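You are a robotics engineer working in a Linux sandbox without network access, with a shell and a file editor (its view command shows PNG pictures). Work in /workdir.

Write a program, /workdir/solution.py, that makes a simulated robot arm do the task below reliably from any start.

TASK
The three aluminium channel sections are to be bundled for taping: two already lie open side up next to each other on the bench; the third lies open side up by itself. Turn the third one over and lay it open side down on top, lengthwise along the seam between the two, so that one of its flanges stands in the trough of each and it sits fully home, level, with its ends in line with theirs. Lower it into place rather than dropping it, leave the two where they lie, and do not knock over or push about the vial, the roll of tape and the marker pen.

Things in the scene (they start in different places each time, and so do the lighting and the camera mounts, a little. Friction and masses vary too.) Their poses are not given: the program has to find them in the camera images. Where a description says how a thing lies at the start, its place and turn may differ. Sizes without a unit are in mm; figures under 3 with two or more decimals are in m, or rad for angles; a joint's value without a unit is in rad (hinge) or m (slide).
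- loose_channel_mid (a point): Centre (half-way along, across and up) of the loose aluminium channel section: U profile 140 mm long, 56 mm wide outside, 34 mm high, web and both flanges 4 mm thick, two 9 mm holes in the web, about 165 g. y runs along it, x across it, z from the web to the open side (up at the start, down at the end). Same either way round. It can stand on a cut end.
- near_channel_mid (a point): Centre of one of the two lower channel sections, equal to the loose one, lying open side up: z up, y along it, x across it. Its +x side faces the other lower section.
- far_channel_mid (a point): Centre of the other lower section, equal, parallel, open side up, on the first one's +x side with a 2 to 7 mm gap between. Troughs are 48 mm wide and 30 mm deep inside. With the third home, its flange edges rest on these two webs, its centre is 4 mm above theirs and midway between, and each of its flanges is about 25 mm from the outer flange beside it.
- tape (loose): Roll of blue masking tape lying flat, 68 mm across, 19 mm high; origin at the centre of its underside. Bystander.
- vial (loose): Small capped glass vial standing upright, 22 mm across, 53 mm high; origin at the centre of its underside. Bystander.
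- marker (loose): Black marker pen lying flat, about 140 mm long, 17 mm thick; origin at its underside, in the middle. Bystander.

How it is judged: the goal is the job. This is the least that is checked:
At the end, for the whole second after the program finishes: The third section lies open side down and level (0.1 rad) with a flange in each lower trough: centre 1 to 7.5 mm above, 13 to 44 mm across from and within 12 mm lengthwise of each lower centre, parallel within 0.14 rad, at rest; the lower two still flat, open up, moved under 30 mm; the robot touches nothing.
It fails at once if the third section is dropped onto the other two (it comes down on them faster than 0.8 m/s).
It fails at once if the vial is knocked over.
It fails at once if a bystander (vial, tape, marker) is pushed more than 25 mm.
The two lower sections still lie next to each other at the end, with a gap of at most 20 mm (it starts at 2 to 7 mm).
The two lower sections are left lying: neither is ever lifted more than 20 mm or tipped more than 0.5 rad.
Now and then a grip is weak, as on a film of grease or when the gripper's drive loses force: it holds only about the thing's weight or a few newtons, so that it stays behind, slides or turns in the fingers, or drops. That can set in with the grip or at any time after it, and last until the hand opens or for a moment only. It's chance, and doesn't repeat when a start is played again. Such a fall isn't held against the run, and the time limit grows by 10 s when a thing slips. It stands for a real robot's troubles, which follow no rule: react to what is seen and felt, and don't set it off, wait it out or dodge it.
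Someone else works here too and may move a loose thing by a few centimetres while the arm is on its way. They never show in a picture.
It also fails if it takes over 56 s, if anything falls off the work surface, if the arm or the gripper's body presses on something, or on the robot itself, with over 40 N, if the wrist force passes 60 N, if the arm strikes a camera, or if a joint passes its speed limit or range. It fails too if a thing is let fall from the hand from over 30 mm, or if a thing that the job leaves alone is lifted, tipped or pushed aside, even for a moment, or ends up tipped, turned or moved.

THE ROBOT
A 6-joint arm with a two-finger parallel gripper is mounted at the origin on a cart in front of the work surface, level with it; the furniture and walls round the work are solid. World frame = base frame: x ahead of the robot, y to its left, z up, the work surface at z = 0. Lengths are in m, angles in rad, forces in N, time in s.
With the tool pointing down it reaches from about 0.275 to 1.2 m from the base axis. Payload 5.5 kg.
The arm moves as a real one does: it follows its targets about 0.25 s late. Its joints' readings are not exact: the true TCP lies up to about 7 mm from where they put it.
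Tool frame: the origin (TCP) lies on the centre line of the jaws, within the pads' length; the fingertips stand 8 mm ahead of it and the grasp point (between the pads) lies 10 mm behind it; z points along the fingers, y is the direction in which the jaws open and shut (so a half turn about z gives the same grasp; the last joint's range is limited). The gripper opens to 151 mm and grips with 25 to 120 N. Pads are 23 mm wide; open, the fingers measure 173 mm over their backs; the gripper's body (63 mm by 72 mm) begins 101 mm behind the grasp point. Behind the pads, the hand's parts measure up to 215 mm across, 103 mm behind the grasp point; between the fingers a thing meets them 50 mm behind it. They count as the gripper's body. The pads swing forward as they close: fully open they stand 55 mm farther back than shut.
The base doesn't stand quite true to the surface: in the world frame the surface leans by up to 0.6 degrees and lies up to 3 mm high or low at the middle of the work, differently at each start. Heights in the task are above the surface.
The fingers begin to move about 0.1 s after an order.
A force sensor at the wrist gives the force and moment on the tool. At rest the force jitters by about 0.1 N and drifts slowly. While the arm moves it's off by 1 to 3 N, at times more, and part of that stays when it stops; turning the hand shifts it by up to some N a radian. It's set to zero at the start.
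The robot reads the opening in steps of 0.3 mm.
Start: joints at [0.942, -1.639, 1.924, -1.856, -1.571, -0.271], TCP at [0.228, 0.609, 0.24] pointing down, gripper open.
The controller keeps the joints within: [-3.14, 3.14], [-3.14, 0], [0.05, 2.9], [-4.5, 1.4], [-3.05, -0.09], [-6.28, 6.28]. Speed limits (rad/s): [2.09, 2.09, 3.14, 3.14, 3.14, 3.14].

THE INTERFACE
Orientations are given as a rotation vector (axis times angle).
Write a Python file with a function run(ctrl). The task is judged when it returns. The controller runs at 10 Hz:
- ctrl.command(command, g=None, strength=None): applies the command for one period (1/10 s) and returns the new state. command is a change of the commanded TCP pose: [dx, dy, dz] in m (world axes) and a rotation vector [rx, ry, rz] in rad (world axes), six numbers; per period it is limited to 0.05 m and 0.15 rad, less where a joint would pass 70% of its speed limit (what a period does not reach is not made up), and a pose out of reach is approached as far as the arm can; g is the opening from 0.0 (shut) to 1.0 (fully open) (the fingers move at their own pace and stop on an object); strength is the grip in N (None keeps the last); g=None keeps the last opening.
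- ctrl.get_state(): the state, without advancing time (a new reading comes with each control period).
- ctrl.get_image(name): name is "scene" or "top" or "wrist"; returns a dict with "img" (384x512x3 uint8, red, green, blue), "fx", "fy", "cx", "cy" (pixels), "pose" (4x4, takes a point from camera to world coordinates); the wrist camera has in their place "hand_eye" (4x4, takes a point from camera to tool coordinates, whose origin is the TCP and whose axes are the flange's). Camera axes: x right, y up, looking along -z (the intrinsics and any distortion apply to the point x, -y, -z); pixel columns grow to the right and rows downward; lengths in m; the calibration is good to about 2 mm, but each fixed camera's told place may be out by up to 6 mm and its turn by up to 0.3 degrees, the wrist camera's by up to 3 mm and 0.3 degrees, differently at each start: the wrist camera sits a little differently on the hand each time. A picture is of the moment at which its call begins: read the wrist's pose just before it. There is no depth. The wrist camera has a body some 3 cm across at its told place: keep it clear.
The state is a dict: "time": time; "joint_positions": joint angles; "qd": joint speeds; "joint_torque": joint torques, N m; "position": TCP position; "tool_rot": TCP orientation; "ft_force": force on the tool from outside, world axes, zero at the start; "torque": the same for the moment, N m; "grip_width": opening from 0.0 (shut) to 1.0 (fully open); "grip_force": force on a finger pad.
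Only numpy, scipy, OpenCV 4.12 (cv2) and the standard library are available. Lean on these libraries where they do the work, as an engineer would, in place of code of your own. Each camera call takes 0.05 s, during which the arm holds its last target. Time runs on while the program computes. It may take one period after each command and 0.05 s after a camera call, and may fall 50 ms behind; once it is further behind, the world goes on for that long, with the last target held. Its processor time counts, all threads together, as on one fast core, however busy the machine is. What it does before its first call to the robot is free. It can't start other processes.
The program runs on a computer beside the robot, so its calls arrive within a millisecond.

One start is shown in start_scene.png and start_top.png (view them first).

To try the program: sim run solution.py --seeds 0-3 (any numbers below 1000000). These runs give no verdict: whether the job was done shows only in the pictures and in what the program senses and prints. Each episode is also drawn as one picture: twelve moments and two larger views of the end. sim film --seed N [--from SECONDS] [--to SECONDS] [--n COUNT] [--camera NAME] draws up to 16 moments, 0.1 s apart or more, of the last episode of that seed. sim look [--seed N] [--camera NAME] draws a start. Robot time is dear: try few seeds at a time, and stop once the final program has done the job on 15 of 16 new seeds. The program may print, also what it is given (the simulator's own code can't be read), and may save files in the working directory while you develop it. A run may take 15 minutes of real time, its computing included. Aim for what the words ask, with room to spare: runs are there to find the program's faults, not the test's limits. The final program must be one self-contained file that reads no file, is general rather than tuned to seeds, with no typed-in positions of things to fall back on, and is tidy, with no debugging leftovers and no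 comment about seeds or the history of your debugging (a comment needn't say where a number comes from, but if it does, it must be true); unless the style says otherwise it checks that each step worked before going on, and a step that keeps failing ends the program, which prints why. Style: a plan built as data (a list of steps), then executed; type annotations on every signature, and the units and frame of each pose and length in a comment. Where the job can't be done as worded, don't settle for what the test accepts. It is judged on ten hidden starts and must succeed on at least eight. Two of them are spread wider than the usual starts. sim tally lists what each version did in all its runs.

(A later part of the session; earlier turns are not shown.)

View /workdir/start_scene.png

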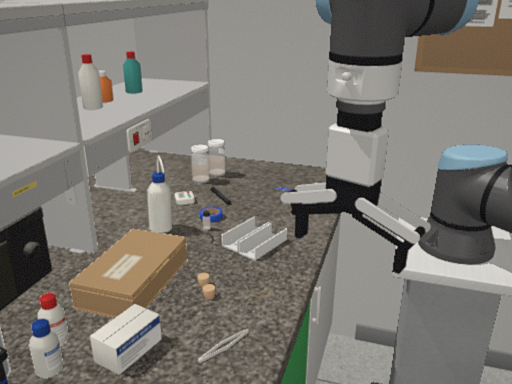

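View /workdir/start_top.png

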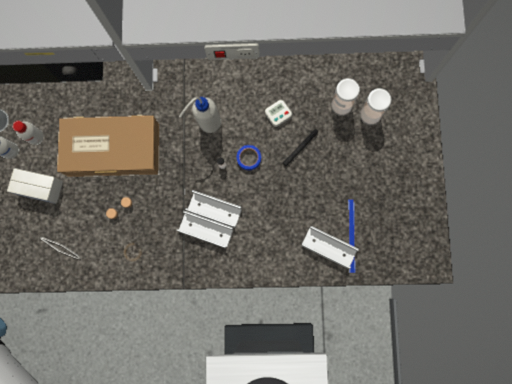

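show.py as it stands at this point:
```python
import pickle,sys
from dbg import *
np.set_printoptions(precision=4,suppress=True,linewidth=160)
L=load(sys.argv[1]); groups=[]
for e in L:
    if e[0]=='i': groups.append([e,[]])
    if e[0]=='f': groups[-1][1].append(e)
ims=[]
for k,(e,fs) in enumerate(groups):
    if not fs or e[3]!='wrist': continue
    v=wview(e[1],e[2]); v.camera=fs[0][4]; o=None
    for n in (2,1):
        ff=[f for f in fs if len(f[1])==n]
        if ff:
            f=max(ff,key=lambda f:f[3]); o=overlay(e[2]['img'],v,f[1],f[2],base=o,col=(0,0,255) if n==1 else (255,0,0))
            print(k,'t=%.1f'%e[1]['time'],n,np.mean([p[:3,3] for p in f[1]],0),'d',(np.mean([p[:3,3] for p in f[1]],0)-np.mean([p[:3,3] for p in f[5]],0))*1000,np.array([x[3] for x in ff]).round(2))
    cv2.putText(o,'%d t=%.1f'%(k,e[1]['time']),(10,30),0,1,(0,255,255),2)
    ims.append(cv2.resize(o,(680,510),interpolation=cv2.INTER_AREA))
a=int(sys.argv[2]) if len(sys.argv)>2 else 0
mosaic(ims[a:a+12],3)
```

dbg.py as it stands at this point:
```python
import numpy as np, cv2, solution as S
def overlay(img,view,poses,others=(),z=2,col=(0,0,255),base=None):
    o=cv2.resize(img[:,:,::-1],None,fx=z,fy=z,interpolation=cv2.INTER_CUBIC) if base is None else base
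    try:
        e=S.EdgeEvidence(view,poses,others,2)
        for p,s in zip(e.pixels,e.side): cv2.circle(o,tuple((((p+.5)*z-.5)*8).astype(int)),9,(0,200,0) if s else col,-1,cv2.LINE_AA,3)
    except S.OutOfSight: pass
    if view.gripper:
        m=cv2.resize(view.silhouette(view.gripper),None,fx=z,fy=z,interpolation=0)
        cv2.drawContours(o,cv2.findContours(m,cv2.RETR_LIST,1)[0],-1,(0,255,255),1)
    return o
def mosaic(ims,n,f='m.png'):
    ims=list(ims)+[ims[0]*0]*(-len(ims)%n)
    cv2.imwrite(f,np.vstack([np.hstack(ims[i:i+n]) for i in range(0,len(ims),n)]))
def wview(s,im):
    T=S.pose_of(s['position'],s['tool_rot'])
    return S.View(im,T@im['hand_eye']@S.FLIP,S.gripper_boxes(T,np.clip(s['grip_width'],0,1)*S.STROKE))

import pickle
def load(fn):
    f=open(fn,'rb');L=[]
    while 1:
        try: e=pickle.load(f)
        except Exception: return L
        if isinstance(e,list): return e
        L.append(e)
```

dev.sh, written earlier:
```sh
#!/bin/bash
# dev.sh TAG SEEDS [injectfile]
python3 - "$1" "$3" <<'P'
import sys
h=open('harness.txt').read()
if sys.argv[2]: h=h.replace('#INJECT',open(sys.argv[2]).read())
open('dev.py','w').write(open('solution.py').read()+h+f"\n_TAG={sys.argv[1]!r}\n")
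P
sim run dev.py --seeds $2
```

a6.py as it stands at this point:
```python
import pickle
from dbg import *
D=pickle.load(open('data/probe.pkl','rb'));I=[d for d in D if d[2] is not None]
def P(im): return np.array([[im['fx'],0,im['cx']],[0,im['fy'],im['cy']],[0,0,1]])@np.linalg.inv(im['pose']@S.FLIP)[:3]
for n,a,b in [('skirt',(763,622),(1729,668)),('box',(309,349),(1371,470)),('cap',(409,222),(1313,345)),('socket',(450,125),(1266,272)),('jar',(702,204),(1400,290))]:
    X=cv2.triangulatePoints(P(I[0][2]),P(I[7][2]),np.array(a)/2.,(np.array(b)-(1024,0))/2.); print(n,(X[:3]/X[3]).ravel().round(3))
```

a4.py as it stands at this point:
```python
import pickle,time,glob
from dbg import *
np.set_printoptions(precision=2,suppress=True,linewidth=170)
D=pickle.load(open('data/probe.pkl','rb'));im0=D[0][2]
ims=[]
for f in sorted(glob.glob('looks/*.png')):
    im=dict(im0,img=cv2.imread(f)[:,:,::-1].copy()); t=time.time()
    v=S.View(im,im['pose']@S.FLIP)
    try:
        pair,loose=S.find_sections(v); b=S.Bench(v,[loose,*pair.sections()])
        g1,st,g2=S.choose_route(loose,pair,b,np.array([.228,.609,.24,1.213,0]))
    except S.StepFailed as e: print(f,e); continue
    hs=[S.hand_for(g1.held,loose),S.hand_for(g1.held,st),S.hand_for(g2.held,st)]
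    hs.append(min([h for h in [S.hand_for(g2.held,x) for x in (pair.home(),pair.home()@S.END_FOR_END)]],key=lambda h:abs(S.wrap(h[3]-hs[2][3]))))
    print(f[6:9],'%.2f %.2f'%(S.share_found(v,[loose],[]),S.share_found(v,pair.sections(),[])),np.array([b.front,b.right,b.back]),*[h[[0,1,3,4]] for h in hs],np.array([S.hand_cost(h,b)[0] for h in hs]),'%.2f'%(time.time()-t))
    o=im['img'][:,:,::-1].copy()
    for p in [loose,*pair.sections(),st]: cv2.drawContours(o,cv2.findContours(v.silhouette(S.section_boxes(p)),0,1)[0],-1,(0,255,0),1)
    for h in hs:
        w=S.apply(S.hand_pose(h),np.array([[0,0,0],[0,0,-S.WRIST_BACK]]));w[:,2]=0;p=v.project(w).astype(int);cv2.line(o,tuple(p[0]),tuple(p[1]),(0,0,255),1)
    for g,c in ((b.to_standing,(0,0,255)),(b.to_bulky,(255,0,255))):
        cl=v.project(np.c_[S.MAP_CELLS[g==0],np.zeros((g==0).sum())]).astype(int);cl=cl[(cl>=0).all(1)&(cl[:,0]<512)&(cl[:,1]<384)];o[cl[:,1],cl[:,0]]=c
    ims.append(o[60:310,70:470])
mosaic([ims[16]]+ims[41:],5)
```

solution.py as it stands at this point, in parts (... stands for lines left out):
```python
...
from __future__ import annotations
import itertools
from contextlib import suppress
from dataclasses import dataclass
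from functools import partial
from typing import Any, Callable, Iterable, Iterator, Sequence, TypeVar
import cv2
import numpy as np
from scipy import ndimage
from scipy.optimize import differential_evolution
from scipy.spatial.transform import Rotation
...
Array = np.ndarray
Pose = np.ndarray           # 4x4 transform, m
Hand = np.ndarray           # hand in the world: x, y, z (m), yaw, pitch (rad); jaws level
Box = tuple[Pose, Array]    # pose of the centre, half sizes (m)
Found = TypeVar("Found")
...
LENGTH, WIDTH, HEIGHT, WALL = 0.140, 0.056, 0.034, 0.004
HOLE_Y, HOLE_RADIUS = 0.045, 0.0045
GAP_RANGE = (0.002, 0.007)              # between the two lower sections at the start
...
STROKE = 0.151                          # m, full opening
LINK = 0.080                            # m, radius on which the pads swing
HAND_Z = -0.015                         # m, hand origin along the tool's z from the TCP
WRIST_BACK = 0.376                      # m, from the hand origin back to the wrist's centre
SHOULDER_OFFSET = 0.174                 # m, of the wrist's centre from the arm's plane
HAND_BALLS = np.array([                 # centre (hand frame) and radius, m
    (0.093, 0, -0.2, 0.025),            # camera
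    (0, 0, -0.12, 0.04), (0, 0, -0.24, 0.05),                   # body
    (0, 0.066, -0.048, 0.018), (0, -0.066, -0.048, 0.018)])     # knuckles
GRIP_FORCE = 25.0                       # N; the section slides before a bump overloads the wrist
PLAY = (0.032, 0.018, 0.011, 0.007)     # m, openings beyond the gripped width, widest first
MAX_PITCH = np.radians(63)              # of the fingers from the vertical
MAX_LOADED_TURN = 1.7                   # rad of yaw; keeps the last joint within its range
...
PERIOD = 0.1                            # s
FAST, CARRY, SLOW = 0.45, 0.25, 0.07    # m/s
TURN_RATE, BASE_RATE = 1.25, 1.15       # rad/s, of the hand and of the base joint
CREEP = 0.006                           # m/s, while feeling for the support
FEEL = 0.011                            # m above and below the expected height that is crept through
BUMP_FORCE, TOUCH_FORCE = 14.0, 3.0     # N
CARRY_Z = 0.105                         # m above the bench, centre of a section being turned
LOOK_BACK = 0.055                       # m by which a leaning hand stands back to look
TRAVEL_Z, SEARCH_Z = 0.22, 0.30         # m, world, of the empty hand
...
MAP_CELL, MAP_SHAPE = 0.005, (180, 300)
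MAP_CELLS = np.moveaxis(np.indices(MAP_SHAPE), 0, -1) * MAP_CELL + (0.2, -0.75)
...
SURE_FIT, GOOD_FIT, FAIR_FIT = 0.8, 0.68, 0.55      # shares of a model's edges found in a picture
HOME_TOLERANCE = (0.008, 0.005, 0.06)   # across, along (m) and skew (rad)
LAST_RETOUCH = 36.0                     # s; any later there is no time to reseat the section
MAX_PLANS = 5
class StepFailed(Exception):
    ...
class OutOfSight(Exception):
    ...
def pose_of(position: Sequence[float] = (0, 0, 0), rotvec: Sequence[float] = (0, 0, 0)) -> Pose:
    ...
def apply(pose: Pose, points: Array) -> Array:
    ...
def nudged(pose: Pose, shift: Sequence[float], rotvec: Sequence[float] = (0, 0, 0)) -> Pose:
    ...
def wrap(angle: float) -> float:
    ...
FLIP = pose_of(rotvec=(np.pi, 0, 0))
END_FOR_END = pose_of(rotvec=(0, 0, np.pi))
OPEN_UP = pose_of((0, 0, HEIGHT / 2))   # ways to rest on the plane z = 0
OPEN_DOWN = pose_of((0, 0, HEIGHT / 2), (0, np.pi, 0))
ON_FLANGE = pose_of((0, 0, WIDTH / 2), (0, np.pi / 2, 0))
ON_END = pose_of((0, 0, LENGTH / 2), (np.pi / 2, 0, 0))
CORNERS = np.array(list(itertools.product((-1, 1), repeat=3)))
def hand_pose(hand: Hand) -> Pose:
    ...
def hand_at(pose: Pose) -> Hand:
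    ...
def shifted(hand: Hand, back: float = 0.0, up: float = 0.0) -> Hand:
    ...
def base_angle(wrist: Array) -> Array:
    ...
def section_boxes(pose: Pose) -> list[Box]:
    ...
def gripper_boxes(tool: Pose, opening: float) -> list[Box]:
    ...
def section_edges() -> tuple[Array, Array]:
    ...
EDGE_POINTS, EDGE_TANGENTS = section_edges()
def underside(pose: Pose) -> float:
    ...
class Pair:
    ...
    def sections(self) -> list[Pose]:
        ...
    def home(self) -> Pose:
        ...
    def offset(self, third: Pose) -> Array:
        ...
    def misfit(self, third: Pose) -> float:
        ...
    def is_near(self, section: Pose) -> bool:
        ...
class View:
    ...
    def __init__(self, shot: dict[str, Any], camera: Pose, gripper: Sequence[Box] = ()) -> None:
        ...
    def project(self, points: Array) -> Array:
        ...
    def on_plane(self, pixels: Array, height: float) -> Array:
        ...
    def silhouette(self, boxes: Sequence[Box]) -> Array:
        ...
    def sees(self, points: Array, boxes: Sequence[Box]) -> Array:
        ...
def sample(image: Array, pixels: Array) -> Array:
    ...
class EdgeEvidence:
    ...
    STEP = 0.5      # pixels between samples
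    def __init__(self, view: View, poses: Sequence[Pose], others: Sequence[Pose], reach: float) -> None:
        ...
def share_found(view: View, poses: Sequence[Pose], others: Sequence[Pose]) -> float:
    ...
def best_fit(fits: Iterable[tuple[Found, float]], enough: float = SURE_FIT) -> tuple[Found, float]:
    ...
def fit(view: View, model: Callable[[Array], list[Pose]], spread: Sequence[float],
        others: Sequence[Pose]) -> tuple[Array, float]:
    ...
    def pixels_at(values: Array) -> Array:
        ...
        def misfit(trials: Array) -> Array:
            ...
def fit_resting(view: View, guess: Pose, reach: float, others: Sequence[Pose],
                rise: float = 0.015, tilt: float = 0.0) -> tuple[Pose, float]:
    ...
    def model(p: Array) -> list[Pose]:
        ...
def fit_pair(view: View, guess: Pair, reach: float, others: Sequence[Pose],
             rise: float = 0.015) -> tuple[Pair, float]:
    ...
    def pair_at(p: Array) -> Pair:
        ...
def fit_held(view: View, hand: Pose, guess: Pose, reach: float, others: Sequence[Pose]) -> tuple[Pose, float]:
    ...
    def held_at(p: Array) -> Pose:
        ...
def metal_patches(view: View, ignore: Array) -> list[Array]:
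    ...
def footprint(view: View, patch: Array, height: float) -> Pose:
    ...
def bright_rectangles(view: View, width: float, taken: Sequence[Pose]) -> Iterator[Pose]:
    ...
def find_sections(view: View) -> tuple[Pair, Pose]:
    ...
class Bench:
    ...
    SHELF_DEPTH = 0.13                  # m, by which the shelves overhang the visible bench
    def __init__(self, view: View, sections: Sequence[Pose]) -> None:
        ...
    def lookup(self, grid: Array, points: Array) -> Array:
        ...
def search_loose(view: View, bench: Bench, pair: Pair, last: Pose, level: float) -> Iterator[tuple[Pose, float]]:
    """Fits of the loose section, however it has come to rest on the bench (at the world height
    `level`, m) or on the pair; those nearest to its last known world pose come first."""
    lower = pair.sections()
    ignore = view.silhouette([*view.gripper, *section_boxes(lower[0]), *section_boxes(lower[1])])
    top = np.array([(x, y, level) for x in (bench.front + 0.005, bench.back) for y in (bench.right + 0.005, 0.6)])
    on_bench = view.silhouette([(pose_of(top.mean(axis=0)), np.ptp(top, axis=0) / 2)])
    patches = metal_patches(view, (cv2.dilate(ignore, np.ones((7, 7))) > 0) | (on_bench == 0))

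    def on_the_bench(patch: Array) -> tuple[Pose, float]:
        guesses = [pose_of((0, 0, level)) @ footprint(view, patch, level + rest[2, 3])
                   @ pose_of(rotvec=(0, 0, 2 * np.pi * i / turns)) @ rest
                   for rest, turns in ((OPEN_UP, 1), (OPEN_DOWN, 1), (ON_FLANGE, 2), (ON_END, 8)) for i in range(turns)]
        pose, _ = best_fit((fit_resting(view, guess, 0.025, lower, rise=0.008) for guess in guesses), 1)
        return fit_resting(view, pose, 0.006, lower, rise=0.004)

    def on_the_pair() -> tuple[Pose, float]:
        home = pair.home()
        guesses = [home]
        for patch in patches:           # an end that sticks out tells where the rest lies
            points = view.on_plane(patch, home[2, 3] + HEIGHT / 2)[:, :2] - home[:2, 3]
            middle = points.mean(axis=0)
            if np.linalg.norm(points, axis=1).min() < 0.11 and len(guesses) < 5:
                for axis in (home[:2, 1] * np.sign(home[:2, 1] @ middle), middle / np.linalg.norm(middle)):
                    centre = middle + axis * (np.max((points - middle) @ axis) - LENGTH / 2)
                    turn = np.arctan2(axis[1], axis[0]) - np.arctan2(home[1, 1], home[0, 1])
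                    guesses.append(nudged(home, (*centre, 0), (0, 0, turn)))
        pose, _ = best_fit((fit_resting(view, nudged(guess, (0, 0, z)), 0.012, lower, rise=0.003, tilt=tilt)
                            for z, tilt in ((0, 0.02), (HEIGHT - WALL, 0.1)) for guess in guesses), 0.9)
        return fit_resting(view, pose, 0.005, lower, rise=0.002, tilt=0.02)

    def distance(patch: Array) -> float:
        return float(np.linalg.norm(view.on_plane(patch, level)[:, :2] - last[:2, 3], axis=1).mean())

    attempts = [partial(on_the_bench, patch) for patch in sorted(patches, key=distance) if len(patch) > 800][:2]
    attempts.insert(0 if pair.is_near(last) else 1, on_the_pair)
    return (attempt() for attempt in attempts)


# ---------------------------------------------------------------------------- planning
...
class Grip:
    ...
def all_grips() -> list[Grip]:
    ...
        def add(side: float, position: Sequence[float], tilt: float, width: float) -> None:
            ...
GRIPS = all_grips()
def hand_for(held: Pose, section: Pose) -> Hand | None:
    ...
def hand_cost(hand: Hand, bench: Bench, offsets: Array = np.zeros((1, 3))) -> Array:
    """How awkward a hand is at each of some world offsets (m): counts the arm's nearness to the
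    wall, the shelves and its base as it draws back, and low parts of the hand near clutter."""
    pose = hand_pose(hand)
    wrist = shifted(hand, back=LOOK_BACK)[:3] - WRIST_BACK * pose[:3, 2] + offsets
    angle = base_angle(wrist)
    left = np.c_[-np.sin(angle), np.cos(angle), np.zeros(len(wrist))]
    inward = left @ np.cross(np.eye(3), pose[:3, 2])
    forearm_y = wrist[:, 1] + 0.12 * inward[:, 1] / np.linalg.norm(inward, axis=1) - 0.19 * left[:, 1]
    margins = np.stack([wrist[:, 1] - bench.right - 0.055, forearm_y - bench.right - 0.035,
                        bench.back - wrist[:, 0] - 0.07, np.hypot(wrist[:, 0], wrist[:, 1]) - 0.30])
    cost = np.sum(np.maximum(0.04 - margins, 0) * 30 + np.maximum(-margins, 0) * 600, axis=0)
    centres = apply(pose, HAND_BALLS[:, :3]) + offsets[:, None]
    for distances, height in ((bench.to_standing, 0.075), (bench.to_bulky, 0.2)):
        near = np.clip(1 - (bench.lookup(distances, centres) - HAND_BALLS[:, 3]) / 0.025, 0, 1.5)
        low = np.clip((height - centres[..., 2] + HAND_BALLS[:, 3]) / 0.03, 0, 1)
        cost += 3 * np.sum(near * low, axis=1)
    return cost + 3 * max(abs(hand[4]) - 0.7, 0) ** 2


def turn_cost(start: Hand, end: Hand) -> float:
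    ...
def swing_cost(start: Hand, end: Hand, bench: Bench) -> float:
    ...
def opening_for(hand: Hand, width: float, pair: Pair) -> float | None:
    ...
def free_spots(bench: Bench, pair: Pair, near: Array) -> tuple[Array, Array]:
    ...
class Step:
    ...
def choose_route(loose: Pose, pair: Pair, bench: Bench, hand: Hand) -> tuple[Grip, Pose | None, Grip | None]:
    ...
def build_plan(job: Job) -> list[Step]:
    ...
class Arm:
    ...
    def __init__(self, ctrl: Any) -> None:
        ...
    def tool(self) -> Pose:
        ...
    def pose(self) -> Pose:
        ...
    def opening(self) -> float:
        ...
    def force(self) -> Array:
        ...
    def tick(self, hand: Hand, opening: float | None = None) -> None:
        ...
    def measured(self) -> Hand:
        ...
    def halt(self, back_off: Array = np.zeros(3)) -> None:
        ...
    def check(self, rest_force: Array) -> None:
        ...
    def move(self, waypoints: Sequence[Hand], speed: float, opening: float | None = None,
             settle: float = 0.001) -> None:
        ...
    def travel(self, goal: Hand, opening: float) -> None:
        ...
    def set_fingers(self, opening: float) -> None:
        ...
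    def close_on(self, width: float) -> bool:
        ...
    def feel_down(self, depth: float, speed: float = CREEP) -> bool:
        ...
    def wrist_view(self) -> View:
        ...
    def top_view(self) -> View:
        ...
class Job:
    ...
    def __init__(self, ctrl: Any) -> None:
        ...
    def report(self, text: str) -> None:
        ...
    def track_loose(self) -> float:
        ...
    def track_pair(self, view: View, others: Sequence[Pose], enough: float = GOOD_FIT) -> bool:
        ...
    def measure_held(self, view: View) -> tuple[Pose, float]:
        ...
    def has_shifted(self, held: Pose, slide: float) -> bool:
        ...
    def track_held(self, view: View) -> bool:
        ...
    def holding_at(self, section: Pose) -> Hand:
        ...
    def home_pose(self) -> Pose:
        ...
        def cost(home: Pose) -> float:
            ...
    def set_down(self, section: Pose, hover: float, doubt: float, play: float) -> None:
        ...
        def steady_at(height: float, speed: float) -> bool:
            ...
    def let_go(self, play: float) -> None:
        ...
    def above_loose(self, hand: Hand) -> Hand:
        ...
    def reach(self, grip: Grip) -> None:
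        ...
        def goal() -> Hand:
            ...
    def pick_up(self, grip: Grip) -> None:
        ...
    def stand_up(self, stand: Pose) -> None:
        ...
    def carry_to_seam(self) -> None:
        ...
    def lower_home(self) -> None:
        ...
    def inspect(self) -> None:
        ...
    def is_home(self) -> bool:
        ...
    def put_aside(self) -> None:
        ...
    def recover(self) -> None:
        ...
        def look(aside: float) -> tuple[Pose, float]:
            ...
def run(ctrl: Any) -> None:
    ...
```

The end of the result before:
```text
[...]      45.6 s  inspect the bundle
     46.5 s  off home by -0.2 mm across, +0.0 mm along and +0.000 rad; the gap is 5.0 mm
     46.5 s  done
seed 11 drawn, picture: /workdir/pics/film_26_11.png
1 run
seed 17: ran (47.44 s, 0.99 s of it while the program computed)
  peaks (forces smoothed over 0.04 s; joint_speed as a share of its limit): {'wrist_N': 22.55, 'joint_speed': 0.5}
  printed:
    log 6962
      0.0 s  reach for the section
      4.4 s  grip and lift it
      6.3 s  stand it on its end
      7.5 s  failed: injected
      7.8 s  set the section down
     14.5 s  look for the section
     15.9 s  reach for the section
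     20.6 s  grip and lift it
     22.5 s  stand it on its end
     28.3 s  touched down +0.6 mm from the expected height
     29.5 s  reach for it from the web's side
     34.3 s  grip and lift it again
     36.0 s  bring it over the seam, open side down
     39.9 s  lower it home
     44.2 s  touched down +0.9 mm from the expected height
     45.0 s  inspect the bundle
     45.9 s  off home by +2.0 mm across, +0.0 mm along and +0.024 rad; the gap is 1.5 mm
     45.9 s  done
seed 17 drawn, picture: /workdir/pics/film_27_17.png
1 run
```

```bash
cd /workdir; python3 show.py data/G_2831.pkl | sed -n 4,9p
sed -i 's/a.move(\[h+.06\*up+.02\*side\],.08/a.move([h+.065*up+.045*side],.15/; s/a.move(\[h+.14\*up\],.2/a.move([h+.14*up+.045*side],.2/' inj_G.txt
cat > inj_H.txt <<'E'
_cs=Job.carry_to_seam
def _q(self):
    c=self.arm.ctrl
    if not c.fired: c.fired=True; print('INJECT belief'); self.held=nudged(self.held,(0.008,0,0.008),(0,0.3,0))
    _cs(self)
Job.carry_to_seam=_q
E
./dev.sh G 14 inj_G.txt; ./dev.sh H 15 inj_H.txt;  python3 show.py data/G_2831.pkl 3
```

View /workdir/m.png

```text
4 t=10.4 1 [ 0.4748 -0.0744  0.1042] d [-0.038   0.2044 -1.5519] [0.81]
5 t=11.2 1 [ 0.4747 -0.0743  0.0866] d [-0.1235  0.131  -0.2739] [0.8  0.8  0.   0.36 0.81]
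6 t=19.2 2 [0.629  0.0889 0.0234] d [ 3.7843 -9.8004  5.902 ] [0.89]
6 t=19.2 1 [ 0.5293 -0.0839  0.077 ] d [-6.8178  4.8792  1.3236] [0.02 0.06 0.09 0.04 0.13 0.06 0.18 0.09 0.05 0.14 0.95 0.18 0.95]
7 t=21.3 1 [ 0.5309 -0.0808  0.0767] d [1.4526 3.3546 0.6874] [0.99]
8 t=22.0 1 [ 0.531  -0.082   0.0759] d [ 0.1419 -1.1996 -0.8581] [1.]
seed 14: ran (37.16 s, 1.01 s of it while the program computed)
  peaks (forces smoothed over 0.04 s; joint_speed as a share of its limit): {'wrist_N': 15.85, 'joint_speed': 0.61}
  printed:
    log 2831
      0.0 s  reach for the section
      5.7 s  grip and lift it
      7.6 s  stand it on its end
     14.0 s  touched down -2.4 mm from the expected height
    INJECT topple
     18.5 s  failed: injected
     18.5 s  look for the section
     19.6 s  reach for the section
     24.8 s  grip and lift it
     26.5 s  bring it over the seam, open side down
     29.6 s  lower it home
     34.0 s  touched down +0.1 mm from the expected height
     34.8 s  inspect the bundle
     35.7 s  off home by +0.8 mm across, +0.4 mm along and +0.008 rad; the gap is 4.5 mm
     35.7 s  done
seed 14 drawn, picture: /workdir/pics/film_28_14.png
1 run
seed 15: ran (32.93 s, 0.23 s of it while the program computed)
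  peaks (forces smoothed over 0.04 s; joint_speed as a share of its limit): {'wrist_N': 10.1, 'joint_speed': 0.54}
  printed:
    log 0366
      0.0 s  reach for the section
      6.7 s  grip and lift it
      8.6 s  stand it on its end
     14.2 s  touched down +1.5 mm from the expected height
     15.4 s  reach for it from the web's side
     20.0 s  grip and lift it again
     21.7 s  bring it over the seam, open side down
    INJECT belief
     23.2 s  the section has shifted in the fingers
     25.1 s  lower it home
     29.7 s  touched down -1.5 mm from the expected height
     30.5 s  inspect the bundle
     31.4 s  off home by -0.2 mm across, -0.9 mm along and -0.005 rad; the gap is 5.7 mm
     31.4 s  done
seed 15 drawn, picture: /workdir/pics/film_29_15.png
1 run
1 t=3.0 1 [ 0.6101 -0.1047  0.0242] d [ 4.8657 -6.5626  6.5335] [0.97]
2 t=4.0 1 [ 0.6106 -0.1052  0.0229] d [ 0.5055 -0.5037 -1.2661] [0.93]
3 t=7.6 1 [ 0.613  -0.1066  0.1063] d [ 2.323  -1.8189 -1.1466] [0.85]
4 t=10.3 1 [ 0.4748 -0.0742  0.1048] d [-0.0667  0.4078 -1.1909] [0.81]
5 t=11.2 1 [ 0.4749 -0.0742  0.087 ] d [ 0.0156  0.4186 -1.0788] [0.81]
6 t=19.6 2 [0.6287 0.0886 0.0248] d [  3.5071 -10.1493   7.2862] [0.88]
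6 t=19.6 1 [ 0.5442 -0.0725  0.0775] d [-6.7339  4.4239  1.6529] [0.03 0.05 0.09 0.08 0.11 0.04 0.23 0.08 0.11 0.08 0.93 0.4  0.93]
7 t=22.0 1 [ 0.5459 -0.0693  0.0759] d [ 1.558   3.1556 -1.5503] [0.99]
8 t=22.7 1 [ 0.546  -0.0702  0.0758] d [ 0.1057 -0.9163 -0.1372] [1.]
9 t=26.5 1 [ 0.5462 -0.0695  0.1082] d [ 0.1958  0.3046 -0.3139] [0.9]
11 t=29.6 2 [0.6306 0.0878 0.0216] d [ 1.9257 -0.7218 -3.1371] [0.99]
14 t=35.7 2 [0.6302 0.0882 0.0224] d [-0.4298  0.382   0.8066] [0.95]
14 t=35.7 1 [0.6293 0.0885 0.0263] d [-1.5863  0.2336 -0.1025] [0.84]
```

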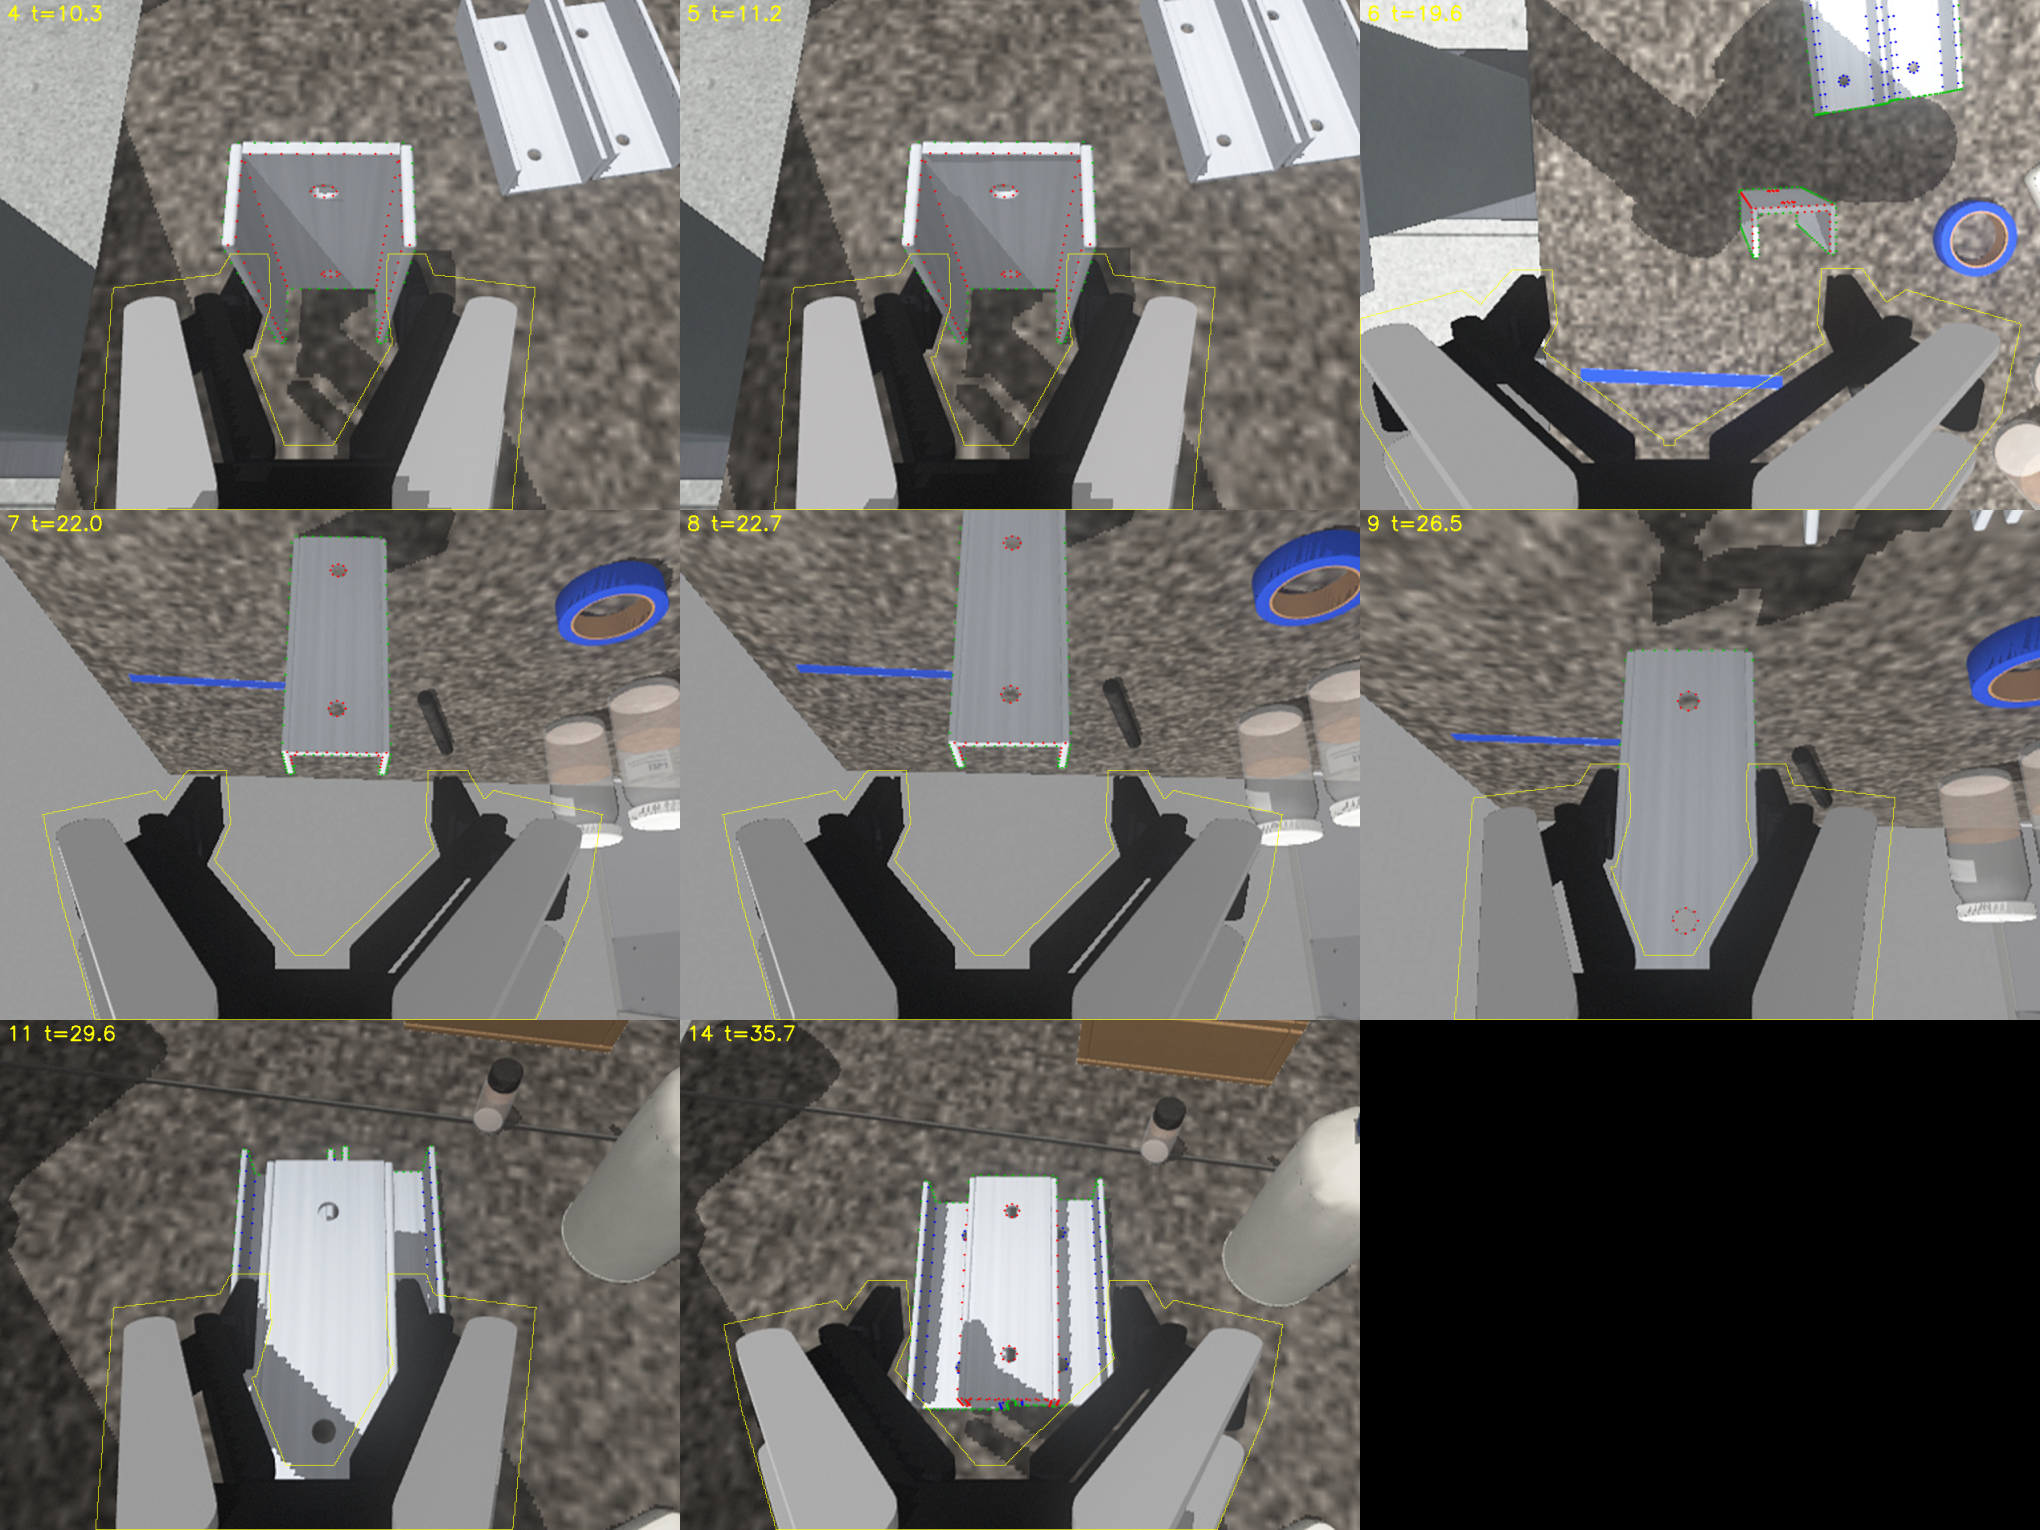

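```bash
cd /workdir; sed -i 's/if len(patch) > 800/if len(patch) > 400/' solution.py
cat > inj_K.txt <<'E'
_su=Job.stand_up
def _p(self,st):
    _su(self,st); c=self.arm.ctrl
    if not c.fired:
        c.fired=True; print('INJECT flange'); best=[]
        for g in GRIPS:
            h=hand_for(g.held,self.loose)
            if g.width!=HEIGHT or h is None: continue
            for t in (-np.pi/2,np.pi/2):
                h2=h+(0,0,0,0,t); p=hand_pose(h2)@g.held
                if abs(h2[4])<1.06 and abs(p[2,0])>.9:
                    p[2,3]=WIDTH/2; best.append((hand_cost(h,self.bench)[0]+hand_cost(h2,self.bench)[0],g,p))
        cst,g,p=min(best,key=lambda b:b[0]); print(cst)
        self.reach(g); self.pick_up(g); _su(self,p)
        raise StepFailed('injected')
Job.stand_up=_p
E
./dev.sh K 18 inj_K.txt;  python3 show.py data/K_*.pkl 4
```

View /workdir/m.png

```text
seed 18: stopped at 19.82 s: the arm or the gripper's body pressed on something with over 40 N (arm wrist2 on service_shelf_c2) (19.82 s, 0.78 s of it while the program computed)
  peaks (forces smoothed over 0.04 s; joint_speed as a share of its limit): {'wrist_N': 12.25, 'joint_speed': 0.42}; upsets: ['loose_channel was moved 35 mm at 2.3 s']
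  printed:
    log 2447
      0.0 s  reach for the section
      5.4 s  grip and lift it
      7.3 s  stand it on its end
     14.2 s  touched down -2.8 mm from the expected height
    INJECT flange
    94.55704423061131
seed 18 drawn, picture: /workdir/pics/film_30_18.png
1 run
1 t=2.8 1 [ 0.5742 -0.1742  0.0264] d [32.854  10.8381  9.5135] [0.01 1.  ]
2 t=3.9 1 [ 0.5742 -0.175   0.0255] d [-0.0376 -0.7798 -0.9162] [0.95]
3 t=7.3 1 [ 0.575  -0.1767  0.109 ] d [ 0.6539 -1.7195 -0.8231] [0.88]
4 t=10.1 1 [ 0.4999 -0.0497  0.1077] d [0.0122 0.1197 0.1192] [0.78 0.77 0.24 0.31 0.79]
5 t=11.1 1 [ 0.5    -0.05    0.0897] d [ 0.0948  0.024  -0.3029] [0.78 0.78 0.65 0.27 0.78]
6 t=18.6 1 [ 0.5041 -0.0467  0.0777] d [3.8562 3.3915 1.9579] [1.]
7 t=19.3 1 [ 0.5039 -0.0468  0.0771] d [-0.2026 -0.0846 -0.6216] [1.]
```

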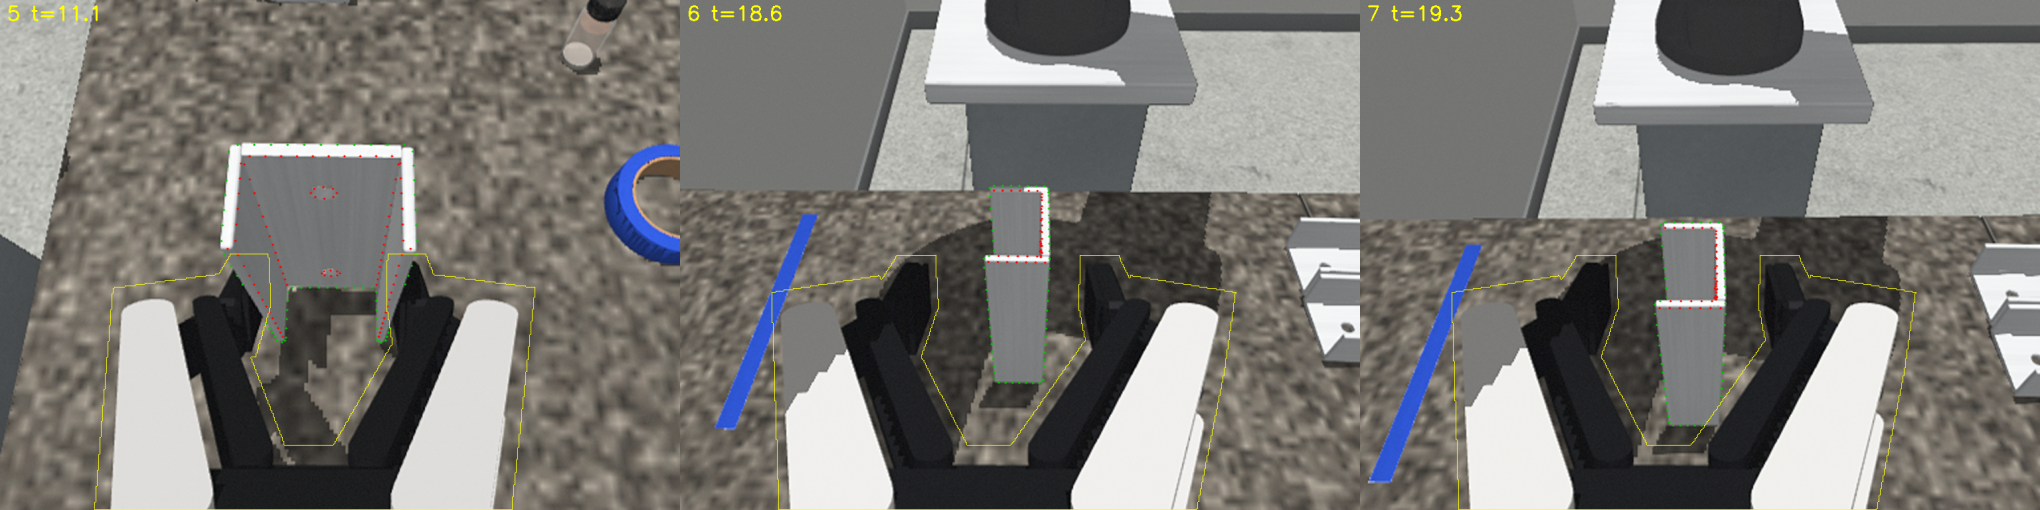

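```bash
cd /workdir; sed -i 's/np.maximum(-margins, 0) \* 600/np.maximum(-margins, 0) * 2500/' solution.py
cat > a8.py <<'E'
import glob,time
from dbg import *
im0=load('data/probe.pkl')[0][2]; rng=np.random.default_rng(1); res={}
for f in sorted(glob.glob('looks/*.png'))[::2]:
    im=dict(im0,img=cv2.imread(f)[:,:,::-1].copy()); v=S.View(im,im['pose']@S.FLIP)
    pair,loose=S.find_sections(v); b=S.Bench(v,[loose,*pair.sections()]); H=np.array([.228,.609,.24,1.213,0])
    g1,st,g2=S.choose_route(loose,pair,b,H)
    for n,rest in dict(up=S.OPEN_UP,down=S.OPEN_DOWN,fl=S.ON_FLANGE,end=S.ON_END).items():
      for sd in (0,1):
        p=S.pose_of((*(st[:2,3]+rng.normal(0,.025,2)),0),(0,0,rng.uniform(0,6.3) if sd else rng.normal(0,.3)+np.pi*rng.integers(2)))@rest
        try: r=S.choose_route(p,pair,b,H); r=1 if r[1] is None else 2
        except S.StepFailed: r=0
        res.setdefault((n,sd),[]).append(r)
for k,r in res.items(): print(k,np.bincount(r,minlength=3))
E
python3 a8.py
```

```text
('up', 0) [ 0  0 40]
('up', 1) [ 0  0 40]
('down', 0) [ 0 40  0]
('down', 1) [ 0 40  0]
('fl', 0) [ 0  0 40]
('fl', 1) [ 1  0 39]
('end', 0) [ 0 34  6]
('end', 1) [ 0 23 17]
```

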